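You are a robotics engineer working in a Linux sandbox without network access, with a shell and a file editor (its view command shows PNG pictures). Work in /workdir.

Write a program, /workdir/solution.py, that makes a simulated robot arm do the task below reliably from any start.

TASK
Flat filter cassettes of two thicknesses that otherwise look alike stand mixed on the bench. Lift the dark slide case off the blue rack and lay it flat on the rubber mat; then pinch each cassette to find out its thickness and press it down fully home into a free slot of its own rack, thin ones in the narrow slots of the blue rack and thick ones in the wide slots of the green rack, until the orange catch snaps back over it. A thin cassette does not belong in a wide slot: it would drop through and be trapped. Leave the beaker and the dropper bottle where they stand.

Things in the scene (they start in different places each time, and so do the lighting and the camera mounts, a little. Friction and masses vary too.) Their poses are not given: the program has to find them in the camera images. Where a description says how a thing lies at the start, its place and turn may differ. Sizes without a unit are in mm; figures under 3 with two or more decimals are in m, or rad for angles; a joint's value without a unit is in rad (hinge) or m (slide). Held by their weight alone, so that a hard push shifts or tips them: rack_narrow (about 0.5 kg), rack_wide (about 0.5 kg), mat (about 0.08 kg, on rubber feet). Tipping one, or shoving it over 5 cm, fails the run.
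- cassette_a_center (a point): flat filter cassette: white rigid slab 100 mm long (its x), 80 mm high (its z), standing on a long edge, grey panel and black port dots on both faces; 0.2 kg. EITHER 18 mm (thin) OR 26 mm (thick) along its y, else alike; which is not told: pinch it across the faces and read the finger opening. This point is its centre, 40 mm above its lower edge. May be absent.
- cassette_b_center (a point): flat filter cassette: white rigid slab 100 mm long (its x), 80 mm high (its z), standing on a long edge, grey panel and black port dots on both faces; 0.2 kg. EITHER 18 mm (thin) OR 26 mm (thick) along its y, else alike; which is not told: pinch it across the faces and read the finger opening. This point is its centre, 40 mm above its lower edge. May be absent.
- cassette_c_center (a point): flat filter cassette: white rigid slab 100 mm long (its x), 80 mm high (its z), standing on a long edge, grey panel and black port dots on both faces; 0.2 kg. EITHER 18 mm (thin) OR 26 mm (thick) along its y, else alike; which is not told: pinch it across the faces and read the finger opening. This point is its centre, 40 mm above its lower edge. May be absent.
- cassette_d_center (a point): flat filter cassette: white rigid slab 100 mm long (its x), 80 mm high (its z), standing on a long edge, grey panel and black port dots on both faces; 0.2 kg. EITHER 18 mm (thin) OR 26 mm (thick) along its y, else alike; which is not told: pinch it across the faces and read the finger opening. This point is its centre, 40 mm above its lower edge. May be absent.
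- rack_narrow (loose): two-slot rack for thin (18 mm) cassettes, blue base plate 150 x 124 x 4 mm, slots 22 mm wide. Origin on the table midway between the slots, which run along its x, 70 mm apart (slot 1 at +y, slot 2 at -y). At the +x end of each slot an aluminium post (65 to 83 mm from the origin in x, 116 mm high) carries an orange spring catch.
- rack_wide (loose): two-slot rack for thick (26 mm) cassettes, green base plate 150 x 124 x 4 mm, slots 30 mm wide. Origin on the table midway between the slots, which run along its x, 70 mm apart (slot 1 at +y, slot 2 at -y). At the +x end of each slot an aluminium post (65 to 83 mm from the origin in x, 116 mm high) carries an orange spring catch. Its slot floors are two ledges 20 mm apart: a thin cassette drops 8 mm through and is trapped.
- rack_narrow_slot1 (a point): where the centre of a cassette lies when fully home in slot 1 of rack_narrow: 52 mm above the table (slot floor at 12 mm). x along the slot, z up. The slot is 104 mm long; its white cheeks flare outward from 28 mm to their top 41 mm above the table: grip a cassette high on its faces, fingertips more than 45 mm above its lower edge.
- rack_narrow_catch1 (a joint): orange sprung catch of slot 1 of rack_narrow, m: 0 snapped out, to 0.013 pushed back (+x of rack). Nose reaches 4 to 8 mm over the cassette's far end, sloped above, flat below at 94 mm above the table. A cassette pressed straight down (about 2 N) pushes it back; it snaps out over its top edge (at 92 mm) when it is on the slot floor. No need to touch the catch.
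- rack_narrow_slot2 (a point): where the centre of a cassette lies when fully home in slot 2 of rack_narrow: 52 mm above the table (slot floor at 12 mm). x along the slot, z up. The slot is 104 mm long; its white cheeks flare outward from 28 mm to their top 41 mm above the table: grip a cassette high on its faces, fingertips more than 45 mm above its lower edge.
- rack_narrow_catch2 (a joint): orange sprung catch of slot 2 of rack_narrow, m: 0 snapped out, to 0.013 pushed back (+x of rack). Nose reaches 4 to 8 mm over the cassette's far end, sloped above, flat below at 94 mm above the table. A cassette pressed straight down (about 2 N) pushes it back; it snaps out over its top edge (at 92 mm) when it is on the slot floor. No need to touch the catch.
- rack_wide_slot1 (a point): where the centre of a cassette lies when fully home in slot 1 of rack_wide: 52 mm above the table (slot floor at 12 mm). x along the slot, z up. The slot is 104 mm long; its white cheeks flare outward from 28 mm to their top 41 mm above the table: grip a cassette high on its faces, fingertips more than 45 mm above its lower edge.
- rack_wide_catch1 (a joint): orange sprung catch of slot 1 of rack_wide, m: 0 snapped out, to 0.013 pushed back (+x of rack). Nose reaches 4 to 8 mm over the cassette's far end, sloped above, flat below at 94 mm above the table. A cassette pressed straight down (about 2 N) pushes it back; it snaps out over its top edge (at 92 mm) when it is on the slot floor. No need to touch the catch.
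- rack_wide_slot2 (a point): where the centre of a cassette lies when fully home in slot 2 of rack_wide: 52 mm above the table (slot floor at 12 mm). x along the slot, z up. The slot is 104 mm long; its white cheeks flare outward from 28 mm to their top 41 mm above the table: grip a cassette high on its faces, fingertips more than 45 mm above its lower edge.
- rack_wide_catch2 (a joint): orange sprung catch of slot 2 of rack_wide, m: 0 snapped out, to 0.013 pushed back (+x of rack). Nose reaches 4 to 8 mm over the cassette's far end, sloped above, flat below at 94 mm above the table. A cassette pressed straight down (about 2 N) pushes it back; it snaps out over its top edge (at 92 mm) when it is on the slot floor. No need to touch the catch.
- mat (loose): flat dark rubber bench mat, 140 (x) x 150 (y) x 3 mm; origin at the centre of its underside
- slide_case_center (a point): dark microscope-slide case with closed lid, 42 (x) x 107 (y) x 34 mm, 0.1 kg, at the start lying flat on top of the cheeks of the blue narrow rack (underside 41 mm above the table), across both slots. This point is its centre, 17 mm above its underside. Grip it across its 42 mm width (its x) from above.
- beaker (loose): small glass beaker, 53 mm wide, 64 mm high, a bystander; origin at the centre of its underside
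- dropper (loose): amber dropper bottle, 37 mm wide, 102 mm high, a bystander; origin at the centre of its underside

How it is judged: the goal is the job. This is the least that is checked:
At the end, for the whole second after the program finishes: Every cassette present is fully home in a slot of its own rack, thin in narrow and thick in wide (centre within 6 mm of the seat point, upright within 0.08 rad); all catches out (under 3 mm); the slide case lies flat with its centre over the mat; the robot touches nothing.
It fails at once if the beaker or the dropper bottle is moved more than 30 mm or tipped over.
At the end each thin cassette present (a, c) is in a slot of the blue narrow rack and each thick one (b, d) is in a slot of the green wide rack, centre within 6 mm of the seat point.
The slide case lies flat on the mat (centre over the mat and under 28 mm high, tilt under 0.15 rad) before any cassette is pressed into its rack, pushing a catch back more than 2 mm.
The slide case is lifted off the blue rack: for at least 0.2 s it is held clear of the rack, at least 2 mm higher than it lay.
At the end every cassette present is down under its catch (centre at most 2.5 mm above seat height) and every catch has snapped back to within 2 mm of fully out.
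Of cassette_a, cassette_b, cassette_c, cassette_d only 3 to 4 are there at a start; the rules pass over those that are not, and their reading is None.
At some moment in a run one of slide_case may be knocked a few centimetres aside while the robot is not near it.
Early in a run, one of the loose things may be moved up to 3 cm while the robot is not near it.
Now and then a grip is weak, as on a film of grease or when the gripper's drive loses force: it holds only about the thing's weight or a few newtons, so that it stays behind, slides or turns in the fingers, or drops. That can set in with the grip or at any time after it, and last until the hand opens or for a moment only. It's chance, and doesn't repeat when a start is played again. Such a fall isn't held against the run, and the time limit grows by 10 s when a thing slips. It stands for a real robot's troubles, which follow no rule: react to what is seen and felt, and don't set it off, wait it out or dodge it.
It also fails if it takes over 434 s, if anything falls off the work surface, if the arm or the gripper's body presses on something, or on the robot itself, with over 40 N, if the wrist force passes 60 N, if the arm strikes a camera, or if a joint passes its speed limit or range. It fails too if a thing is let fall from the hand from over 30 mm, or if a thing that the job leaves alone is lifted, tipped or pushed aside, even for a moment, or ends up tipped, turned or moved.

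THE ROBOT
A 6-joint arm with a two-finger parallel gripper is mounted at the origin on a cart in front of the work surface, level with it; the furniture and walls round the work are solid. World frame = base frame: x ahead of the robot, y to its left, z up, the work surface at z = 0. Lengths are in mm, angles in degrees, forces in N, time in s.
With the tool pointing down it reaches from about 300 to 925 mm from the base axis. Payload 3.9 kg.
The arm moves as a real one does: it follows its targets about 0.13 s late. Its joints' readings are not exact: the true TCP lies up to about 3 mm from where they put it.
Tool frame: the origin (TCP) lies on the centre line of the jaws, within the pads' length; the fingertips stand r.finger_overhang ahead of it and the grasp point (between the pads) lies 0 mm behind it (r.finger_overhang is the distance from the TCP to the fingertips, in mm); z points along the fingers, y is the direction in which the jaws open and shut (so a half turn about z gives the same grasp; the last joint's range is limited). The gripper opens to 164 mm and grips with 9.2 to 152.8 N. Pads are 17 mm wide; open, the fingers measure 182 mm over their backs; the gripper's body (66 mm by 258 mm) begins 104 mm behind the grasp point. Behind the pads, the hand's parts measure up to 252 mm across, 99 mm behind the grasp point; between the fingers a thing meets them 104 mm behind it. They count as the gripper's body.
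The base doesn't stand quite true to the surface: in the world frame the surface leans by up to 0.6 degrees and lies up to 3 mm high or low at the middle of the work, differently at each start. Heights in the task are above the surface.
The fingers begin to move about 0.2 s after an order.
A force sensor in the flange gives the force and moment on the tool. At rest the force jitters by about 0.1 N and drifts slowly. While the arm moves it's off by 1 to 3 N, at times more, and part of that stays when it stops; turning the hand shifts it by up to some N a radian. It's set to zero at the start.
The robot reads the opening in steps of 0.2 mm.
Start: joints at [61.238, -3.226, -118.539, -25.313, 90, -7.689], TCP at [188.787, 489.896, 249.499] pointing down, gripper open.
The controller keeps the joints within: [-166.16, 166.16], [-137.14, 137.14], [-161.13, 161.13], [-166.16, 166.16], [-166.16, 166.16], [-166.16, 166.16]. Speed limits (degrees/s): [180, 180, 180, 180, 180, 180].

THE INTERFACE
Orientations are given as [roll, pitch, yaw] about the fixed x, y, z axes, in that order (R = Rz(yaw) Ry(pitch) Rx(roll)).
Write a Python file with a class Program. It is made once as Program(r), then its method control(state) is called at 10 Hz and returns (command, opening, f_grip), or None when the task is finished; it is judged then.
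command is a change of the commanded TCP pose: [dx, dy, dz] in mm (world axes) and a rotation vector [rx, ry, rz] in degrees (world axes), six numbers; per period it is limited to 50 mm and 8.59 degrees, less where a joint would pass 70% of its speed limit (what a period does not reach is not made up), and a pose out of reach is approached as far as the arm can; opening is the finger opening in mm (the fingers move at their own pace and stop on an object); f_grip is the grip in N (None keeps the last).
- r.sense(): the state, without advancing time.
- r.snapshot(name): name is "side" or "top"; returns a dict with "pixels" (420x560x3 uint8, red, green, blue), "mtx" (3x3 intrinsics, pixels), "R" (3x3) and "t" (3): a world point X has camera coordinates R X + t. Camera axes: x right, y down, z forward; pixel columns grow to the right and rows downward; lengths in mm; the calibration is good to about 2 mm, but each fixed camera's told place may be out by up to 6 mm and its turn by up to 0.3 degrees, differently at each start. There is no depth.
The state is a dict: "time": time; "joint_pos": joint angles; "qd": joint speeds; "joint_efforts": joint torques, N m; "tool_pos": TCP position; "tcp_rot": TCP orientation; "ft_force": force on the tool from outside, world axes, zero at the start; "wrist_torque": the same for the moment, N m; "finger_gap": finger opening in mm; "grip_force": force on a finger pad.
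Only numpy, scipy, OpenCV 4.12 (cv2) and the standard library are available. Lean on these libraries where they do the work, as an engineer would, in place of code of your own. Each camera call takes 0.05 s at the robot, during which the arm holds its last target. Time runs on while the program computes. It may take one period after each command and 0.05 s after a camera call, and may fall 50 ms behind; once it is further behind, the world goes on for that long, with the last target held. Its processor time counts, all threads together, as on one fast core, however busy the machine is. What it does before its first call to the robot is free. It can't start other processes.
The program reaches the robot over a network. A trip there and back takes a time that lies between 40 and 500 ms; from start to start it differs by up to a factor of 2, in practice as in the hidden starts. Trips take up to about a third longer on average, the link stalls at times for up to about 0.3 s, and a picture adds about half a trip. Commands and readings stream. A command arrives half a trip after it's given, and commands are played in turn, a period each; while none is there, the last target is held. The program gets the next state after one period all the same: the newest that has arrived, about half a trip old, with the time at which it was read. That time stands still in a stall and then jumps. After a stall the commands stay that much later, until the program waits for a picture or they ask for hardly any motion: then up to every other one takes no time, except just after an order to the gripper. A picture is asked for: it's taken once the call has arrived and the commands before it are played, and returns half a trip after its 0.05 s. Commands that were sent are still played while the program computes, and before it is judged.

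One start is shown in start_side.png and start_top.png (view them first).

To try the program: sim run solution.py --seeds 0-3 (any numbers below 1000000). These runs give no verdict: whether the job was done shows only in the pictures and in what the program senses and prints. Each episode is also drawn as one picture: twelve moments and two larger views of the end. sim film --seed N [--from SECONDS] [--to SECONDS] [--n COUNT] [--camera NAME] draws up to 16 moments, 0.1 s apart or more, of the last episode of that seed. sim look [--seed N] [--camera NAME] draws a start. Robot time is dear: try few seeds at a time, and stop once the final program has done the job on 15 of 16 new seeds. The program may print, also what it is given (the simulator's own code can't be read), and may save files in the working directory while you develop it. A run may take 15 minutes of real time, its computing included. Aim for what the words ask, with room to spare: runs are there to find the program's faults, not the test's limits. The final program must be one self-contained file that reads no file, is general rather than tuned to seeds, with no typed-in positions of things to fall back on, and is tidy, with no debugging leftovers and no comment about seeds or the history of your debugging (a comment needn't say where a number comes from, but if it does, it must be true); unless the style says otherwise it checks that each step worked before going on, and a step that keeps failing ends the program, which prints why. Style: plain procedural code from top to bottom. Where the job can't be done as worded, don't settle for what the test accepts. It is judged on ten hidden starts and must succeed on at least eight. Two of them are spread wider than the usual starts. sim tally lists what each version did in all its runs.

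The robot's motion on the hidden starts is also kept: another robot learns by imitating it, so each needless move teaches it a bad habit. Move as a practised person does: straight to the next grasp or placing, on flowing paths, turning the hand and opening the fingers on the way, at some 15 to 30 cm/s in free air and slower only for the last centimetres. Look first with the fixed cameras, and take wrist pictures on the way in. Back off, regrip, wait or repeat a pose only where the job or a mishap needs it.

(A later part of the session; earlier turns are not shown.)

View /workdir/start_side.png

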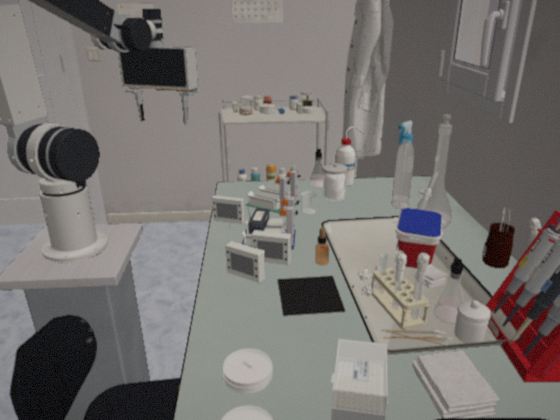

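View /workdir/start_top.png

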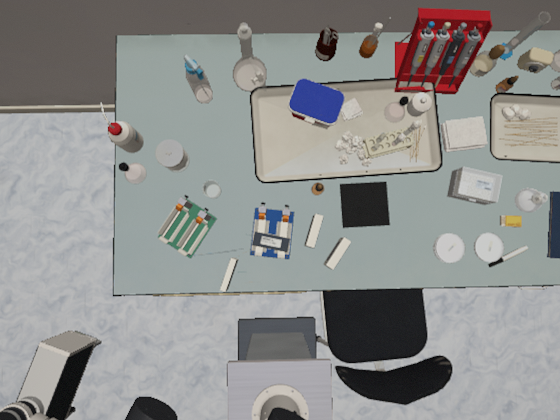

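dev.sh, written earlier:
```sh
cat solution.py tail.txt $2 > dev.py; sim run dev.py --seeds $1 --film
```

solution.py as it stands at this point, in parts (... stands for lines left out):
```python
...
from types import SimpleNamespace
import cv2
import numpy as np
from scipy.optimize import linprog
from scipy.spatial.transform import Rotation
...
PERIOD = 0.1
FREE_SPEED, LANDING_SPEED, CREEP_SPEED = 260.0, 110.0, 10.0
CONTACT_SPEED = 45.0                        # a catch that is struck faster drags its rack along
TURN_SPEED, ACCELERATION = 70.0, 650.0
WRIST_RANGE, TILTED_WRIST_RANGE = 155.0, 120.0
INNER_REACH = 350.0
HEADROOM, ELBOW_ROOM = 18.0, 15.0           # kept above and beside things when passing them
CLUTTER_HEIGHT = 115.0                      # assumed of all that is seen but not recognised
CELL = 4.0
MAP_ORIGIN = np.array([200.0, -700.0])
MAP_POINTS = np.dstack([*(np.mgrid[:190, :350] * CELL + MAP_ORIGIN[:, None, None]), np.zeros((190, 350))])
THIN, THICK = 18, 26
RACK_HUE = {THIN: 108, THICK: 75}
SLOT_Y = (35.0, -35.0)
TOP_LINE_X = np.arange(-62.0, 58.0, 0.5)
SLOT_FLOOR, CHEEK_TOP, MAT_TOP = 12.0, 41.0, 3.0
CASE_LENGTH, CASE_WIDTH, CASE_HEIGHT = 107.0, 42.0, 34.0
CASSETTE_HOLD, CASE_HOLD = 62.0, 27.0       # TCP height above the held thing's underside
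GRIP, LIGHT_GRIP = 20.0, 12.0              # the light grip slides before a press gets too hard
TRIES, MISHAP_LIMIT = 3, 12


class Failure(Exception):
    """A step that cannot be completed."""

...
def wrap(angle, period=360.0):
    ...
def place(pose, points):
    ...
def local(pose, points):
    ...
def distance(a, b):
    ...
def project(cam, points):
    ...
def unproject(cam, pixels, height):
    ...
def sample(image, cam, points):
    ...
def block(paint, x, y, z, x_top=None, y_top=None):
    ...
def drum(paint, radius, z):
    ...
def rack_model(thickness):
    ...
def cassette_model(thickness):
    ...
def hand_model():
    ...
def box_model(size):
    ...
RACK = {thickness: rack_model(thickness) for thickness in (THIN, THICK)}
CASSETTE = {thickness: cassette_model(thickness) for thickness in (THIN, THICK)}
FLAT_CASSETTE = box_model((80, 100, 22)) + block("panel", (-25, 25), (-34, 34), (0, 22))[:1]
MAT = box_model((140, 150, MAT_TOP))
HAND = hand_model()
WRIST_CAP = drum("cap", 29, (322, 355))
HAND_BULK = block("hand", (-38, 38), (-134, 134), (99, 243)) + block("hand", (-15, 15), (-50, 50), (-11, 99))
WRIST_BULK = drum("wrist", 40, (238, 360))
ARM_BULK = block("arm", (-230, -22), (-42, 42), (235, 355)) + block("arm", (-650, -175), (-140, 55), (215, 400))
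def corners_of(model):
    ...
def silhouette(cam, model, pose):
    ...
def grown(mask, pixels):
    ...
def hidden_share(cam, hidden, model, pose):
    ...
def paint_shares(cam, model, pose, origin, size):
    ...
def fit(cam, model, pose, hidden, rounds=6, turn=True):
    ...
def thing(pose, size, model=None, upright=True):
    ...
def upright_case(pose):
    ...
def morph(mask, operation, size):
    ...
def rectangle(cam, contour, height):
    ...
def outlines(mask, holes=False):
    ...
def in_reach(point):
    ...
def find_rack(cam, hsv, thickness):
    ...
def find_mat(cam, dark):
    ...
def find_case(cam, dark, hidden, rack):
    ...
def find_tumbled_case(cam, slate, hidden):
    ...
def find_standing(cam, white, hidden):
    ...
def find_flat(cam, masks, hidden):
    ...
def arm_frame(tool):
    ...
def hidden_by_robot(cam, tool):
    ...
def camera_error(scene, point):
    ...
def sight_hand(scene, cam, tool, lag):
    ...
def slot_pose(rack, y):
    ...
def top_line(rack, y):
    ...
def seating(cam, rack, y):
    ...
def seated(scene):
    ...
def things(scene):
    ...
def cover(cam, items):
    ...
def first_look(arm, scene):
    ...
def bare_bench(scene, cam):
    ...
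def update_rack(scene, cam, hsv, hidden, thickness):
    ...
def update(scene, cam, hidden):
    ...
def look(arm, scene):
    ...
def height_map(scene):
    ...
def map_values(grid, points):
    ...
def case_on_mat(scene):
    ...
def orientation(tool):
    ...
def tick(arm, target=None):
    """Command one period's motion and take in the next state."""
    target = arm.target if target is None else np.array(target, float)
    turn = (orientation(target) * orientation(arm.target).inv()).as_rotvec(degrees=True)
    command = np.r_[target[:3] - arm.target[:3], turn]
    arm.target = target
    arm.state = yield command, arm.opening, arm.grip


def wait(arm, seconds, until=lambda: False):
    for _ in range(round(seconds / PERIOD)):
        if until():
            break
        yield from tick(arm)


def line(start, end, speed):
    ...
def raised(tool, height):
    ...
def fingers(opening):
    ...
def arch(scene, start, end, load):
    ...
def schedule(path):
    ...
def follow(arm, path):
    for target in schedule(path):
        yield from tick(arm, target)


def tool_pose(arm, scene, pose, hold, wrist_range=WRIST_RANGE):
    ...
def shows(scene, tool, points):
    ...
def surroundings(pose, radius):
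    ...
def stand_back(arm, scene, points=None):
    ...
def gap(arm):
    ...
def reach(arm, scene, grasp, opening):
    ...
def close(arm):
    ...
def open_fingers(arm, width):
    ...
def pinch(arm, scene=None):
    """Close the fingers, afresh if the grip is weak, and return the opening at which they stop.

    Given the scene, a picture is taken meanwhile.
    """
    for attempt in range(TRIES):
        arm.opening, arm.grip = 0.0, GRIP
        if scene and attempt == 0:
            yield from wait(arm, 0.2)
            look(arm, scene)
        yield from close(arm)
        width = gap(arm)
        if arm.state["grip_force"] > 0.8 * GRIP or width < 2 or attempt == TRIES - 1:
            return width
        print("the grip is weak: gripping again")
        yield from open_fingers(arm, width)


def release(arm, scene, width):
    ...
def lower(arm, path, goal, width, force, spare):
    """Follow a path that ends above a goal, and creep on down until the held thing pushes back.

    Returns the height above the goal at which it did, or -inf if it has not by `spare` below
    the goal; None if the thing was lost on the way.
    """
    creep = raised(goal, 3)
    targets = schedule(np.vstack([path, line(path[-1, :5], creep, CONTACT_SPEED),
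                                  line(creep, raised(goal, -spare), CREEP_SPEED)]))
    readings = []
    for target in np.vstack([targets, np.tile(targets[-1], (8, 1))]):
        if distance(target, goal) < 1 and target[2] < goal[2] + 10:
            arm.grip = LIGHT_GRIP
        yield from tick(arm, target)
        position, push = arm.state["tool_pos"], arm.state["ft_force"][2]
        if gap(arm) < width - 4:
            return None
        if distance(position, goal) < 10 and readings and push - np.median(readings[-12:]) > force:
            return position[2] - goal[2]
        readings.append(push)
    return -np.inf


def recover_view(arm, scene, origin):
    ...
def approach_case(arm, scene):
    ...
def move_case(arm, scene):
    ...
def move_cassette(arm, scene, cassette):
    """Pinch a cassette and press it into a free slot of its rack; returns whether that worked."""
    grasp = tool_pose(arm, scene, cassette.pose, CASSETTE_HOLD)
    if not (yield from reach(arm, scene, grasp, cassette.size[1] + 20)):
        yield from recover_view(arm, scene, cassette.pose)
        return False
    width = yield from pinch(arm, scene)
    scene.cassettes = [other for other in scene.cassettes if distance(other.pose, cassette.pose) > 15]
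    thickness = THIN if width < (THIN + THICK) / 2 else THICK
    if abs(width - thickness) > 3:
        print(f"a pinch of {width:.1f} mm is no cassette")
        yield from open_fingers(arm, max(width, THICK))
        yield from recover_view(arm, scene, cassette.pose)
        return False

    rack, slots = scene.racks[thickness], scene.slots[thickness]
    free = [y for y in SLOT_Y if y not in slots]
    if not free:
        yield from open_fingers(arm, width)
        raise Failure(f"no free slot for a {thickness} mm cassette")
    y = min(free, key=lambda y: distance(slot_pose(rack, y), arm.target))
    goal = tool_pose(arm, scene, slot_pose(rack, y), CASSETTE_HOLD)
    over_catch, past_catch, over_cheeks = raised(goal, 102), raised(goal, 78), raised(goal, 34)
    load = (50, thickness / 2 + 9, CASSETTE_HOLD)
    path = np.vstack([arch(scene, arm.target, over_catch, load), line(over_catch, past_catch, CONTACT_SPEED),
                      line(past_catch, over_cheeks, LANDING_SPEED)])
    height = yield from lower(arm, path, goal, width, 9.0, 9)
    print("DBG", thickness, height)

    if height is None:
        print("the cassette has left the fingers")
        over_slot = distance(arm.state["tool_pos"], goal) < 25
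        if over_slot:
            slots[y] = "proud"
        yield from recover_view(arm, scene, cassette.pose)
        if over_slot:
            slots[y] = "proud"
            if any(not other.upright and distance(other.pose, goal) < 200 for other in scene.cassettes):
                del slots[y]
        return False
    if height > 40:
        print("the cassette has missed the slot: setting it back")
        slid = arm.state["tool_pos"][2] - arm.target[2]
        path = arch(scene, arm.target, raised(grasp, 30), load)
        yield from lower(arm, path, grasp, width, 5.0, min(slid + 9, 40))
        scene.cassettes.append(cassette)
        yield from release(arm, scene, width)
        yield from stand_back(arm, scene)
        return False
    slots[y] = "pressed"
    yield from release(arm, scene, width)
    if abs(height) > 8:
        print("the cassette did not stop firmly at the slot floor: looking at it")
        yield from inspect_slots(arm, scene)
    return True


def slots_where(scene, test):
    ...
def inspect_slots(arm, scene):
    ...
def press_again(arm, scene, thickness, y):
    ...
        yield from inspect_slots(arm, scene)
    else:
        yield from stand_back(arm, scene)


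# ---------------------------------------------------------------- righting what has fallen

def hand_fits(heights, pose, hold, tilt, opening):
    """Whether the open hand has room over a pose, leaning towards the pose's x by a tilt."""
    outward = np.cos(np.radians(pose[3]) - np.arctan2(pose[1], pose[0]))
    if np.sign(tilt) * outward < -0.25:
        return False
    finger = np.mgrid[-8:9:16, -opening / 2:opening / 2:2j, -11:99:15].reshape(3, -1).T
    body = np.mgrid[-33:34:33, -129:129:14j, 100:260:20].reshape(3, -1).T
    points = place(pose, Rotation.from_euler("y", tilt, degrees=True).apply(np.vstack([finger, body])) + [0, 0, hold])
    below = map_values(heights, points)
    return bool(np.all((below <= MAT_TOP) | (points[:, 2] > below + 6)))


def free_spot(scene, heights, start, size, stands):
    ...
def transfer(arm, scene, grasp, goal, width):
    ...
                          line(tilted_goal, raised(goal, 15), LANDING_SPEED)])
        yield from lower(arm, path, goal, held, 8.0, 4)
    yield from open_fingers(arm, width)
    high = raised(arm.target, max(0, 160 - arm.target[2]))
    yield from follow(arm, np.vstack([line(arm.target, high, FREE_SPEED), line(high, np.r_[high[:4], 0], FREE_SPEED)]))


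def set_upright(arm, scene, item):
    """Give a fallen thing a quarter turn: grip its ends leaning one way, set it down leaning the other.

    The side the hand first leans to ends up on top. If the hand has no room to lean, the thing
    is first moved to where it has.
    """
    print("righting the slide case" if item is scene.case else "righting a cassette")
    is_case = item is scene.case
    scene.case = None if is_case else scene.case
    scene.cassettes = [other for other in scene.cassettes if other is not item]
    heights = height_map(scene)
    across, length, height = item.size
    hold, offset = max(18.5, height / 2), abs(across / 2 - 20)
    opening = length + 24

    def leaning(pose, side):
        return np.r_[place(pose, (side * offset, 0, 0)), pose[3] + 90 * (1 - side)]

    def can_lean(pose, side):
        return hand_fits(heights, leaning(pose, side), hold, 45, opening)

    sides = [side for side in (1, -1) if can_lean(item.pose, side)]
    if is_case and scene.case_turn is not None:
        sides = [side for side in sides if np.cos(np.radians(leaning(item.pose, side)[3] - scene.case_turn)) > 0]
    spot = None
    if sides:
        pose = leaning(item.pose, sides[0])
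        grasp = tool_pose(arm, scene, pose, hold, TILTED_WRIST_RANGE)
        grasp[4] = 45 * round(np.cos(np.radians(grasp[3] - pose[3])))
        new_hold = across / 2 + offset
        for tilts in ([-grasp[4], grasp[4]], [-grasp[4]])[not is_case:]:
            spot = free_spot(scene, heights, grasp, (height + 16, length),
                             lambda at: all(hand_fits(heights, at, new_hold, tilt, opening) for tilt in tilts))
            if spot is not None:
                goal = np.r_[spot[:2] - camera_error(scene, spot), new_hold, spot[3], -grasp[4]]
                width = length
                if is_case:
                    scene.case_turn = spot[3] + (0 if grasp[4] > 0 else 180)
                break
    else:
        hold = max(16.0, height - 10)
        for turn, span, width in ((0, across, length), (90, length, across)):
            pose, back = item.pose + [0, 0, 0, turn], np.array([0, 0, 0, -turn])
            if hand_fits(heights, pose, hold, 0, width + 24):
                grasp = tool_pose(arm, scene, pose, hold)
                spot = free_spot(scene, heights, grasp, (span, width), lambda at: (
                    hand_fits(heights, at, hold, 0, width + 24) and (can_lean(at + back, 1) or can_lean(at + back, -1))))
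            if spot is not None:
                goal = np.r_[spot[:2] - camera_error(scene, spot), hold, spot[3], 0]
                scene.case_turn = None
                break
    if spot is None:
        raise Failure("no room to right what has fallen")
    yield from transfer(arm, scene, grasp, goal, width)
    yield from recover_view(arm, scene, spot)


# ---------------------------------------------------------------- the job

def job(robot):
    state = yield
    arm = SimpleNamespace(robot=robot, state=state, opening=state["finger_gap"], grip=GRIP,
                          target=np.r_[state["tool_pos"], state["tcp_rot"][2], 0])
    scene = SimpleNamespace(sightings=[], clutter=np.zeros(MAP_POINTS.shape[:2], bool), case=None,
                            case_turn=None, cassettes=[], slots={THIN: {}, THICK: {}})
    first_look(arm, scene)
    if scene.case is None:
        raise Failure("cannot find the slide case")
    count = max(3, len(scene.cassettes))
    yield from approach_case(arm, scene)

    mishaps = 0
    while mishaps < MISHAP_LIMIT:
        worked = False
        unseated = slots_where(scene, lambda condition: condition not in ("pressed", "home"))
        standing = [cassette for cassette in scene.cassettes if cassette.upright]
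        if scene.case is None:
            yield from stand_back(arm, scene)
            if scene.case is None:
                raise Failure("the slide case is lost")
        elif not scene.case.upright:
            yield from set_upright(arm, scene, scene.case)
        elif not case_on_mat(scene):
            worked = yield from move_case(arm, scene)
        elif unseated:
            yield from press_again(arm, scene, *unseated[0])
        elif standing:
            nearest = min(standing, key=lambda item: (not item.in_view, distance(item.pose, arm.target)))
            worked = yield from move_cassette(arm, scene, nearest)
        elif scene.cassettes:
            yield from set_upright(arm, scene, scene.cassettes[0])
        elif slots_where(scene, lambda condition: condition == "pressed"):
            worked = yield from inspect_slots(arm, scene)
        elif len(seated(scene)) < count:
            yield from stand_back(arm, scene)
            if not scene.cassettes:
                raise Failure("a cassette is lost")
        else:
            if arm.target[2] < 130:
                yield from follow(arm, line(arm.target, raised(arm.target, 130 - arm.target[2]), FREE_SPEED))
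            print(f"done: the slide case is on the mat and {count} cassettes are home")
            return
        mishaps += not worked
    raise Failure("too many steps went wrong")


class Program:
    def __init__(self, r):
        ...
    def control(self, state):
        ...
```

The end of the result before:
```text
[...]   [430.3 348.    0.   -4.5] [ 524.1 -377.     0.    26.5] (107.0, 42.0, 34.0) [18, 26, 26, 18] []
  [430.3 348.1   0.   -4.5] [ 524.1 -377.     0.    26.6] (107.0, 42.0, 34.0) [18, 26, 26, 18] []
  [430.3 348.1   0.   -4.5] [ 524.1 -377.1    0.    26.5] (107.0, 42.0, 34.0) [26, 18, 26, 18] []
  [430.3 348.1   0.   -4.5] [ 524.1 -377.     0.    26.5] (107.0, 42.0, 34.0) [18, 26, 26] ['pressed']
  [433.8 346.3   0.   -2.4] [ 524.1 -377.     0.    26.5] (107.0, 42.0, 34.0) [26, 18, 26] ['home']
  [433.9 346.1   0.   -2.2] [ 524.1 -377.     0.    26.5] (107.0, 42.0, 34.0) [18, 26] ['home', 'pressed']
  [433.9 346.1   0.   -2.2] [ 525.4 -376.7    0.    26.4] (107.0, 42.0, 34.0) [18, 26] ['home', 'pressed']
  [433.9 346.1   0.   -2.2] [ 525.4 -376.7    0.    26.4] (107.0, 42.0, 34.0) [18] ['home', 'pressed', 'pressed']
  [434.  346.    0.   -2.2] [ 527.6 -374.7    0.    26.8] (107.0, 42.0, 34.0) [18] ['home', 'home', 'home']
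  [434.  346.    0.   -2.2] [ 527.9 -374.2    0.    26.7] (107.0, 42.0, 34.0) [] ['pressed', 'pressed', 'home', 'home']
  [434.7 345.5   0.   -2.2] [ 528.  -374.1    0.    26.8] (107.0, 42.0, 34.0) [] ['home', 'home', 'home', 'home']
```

```bash
cd /workdir; python3 - <<'E'
s=open('solution.py').read()
def sub(a,b):
    global s
    assert s.count(a)==1,a
    s=s.replace(a,b)
def between(a,b,new):
    global s
    i=s.index(a);j=s.index(b,i);s=s[:i]+new+s[j:]
between('GRIP, LIGHT_GRIP','TRIES,','GRIP = 14.0                                 # a thing slides in this grip before a press gets too hard\nLEAN = 45.0\n')
between('        if distance(target, goal) < 1 and target[2]','        yield from tick','')
sub('arm.opening, arm.grip = 0.0, GRIP','arm.opening = 0.0')
sub('arm.opening, arm.grip\n','arm.opening, GRIP\n')
sub(', grip=GRIP,',',')
between('        over_slot = distance(','    if height > 40','''        over_slot = distance(arm.state["tool_pos"], goal) < 25
        yield from recover_view(arm, scene, cassette.pose)
        if over_slot:
            slots[y] = "dropped in"
        return False
''')
between('def set_upright','# ---------------------------------------------------------------- the job','''def leaning_grips(heights, item, pose):
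    """The poses from which a fallen thing can be gripped by its ends with the hand leaning."""
    across, length, height = item.size
    grips = [np.r_[place(pose, (side * abs(across / 2 - 20), 0, max(18.5, height / 2))), pose[3] + turn]
             for side, turn in ((1, 0), (-1, 180))]
    return [grip for grip in grips if hand_fits(heights, grip, LEAN, length)]


def plan_turn(arm, scene, heights, item):
    """A quarter turn: grip leaning one way, set down leaning the other; the first side ends on top.

    The case may need several turns, so it keeps its direction and gets room for the next.
    """
    across, length, height = item.size
    hold = across / 2 + abs(across / 2 - 20)
    is_case = length == CASE_LENGTH
    for grip in leaning_grips(heights, item, item.pose):
        if is_case and scene.case_turn is not None and abs(wrap(grip[3] - scene.case_turn)) > 90:
            continue
        grasp = tool_pose(arm, scene, grip, 0, TILTED_WRIST_RANGE)
        grasp[4] = lean = LEAN if abs(wrap(grasp[3] - grip[3])) < 90 else -LEAN
        for leans in ([-lean, lean], [-lean]) if is_case else ([-lean],):
            spot = free_spot(scene, heights, grasp, (height + 16, length),
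                             lambda at: all(hand_fits(heights, at + [0, 0, hold, 0], each, length) for each in leans))
            if spot is not None:
                if is_case:
                    scene.case_turn = spot[3] + (0 if lean > 0 else 180)
                return grasp, np.r_[spot[:2] - camera_error(scene, spot), hold, spot[3], -lean], length
    return None


def plan_shift(arm, scene, heights, item):
    """Move a fallen thing, as it lies, to where the hand has room to lean."""
    across, length, height = item.size
    hold = max(16.0, height - 10)
    for turn, span, width in ((0, across, length), (90, length, across)):
        grip = item.pose + [0, 0, hold, turn]
        if hand_fits(heights, grip, 0, width):
            grasp = tool_pose(arm, scene, grip, 0)
            spot = free_spot(scene, heights, grasp, (span, width),
                             lambda at: hand_fits(heights, at + [0, 0, hold, 0], 0, width)
                             and len(leaning_grips(heights, item, at - [0, 0, 0, turn])) > 0)
            if spot is not None:
                scene.case_turn = None
                return grasp, np.r_[spot[:2] - camera_error(scene, spot), hold, spot[3], 0], width
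    return None


def set_upright(arm, scene, item):
    """Bring a fallen thing one step nearer to upright."""
    print("righting the slide case" if item is scene.case else "righting a cassette")
    scene.case = None if item is scene.case else scene.case
    scene.cassettes = [other for other in scene.cassettes if other is not item]
    heights = height_map(scene)
    plan = plan_turn(arm, scene, heights, item) or plan_shift(arm, scene, heights, item)
    if plan is None:
        raise Failure("no room to right what has fallen")
    yield from transfer(arm, scene, *plan)
    yield from stand_back(arm, scene)


''')
sub('def hand_fits(heights, pose, hold, tilt, opening):\n    """Whether the open hand has room over a pose, leaning towards the pose\'s x by a tilt."""',
    'def hand_fits(heights, pose, tilt, width):\n    """Whether the hand has room at a pose, open for a width and leaning towards the pose\'s x by a tilt.\n\n    It may not lean far towards the base, where the arm would fold into itself.\n    """')
sub('-opening / 2:opening / 2:2j','-width / 2 - 12:width / 2 + 12:2j')
sub('.apply(np.vstack([finger, body])) + [0, 0, hold])','.apply(np.vstack([finger, body])))')
sub('for other in scene.cassettes if other is not item]','for other in scene.cassettes if other is not item]')
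open('solution.py','w').write(s)
E
cat > x3.txt <<'E'
_lower=lower; _N=[0]
def lower(arm, path, goal, width, force, spare):
    if force==9.0 and _N[0]<2:
        _N[0]+=1
        g=arm.target; d=np.r_[goal[:2]-g[:2],0,0,0]; d*=min(1,50/np.linalg.norm(d))
        n=np.array([-np.sin(np.radians(g[3])),np.cos(np.radians(g[3])),0,0,0]); n*=np.sign(n@d)
        # lay the cassette over
        arm.opening=width+2
        yield from wait(arm,.5)
        yield from follow(arm,line(g,raised(g,22),60))
        arm.opening=100
        yield from wait(arm,.7)
        yield from follow(arm,line(arm.target,raised(g,22)+n*85,90))
        yield from follow(arm,line(arm.target,raised(arm.target,70),200))
        yield from wait(arm,.8)
        return None
    return (yield from _lower(arm, path, goal, width, force, spare))
E
sh dev.sh 6; sh dev.sh 12-13 x3.txt
```

```text
seed 6: stopped at 0.64 s: the program stopped with an error, or used up its computing time (0.64 s)
  peaks (forces smoothed over 0.04 s; joint_speed as a share of its limit): {'wrist_N': 0.02, 'joint_speed': 0.0}
  printed:
    Traceback (most recent call last):
      File "/workdir/dev.py", line 1042, in control
        out=_P.control(self,st)
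      File "/workdir/dev.py", line 1017, in control
        return self.steps.send(state)
               ~~~~~~~~~~~~~~~^^^^^^^
      File "/workdir/dev.py", line 973, in job
        yield from approach_case(arm, scene)
      File "/workdir/dev.py", line 737, in approach_case
        yield from follow(arm, path[:i + 1])
      File "/workdir/dev.py", line 605, in follow
        yield from tick(arm, target)
      File "/workdir/dev.py", line 1035, in tick
        _LOG['ticks'].append((arm.target.copy(),arm.opening,arm.grip,arm.state))
                                                            ^^^^^^^^
    AttributeError: 'types.SimpleNamespace' object has no attribute 'grip'
seed 6 drawn, picture: /workdir/pics/film_35_6.png
1 run
seed 12: stopped at 0.65 s: the program stopped with an error, or used up its computing time (0.65 s)
  peaks (forces smoothed over 0.04 s; joint_speed as a share of its limit): {'wrist_N': 0.03, 'joint_speed': 0.0}
  printed:
    Traceback (most recent call last):
      File "/workdir/dev.py", line 1042, in control
        out=_P.control(self,st)
      File "/workdir/dev.py", line 1017, in control
        return self.steps.send(state)
               ~~~~~~~~~~~~~~~^^^^^^^
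      File "/workdir/dev.py", line 973, in job
        yield from approach_case(arm, scene)
      File "/workdir/dev.py", line 737, in approach_case
        yield from follow(arm, path[:i + 1])
      File "/workdir/dev.py", line 605, in follow
        yield from tick(arm, target)
      File "/workdir/dev.py", line 1035, in tick
        _LOG['ticks'].append((arm.target.copy(),arm.opening,arm.grip,arm.state))
                                                            ^^^^^^^^
    AttributeError: 'types.SimpleNamespace' object has no attribute 'grip'
seed 13: stopped at 0.67 s: the program stopped with an error, or used up its computing time (0.67 s)
  peaks (forces smoothed over 0.04 s; joint_speed as a share of its limit): {'wrist_N': 0.03, 'joint_speed': 0.0}
  printed:
    Traceback (most recent call last):
      File "/workdir/dev.py", line 1042, in control
        out=_P.control(self,st)
      File "/workdir/dev.py", line 1017, in control
        return self.steps.send(state)
               ~~~~~~~~~~~~~~~^^^^^^^
      File "/workdir/dev.py", line 973, in job
        yield from approach_case(arm, scene)
      File "/workdir/dev.py", line 737, in approach_case
        yield from follow(arm, path[:i + 1])
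      File "/workdir/dev.py", line 605, in follow
        yield from tick(arm, target)
      File "/workdir/dev.py", line 1035, in tick
        _LOG['ticks'].append((arm.target.copy(),arm.opening,arm.grip,arm.state))
                                                            ^^^^^^^^
    AttributeError: 'types.SimpleNamespace' object has no attribute 'grip'
seed 12 drawn, picture: /workdir/pics/film_37_12.png
seed 13 drawn, picture: /workdir/pics/film_37_13.png
2 run
```

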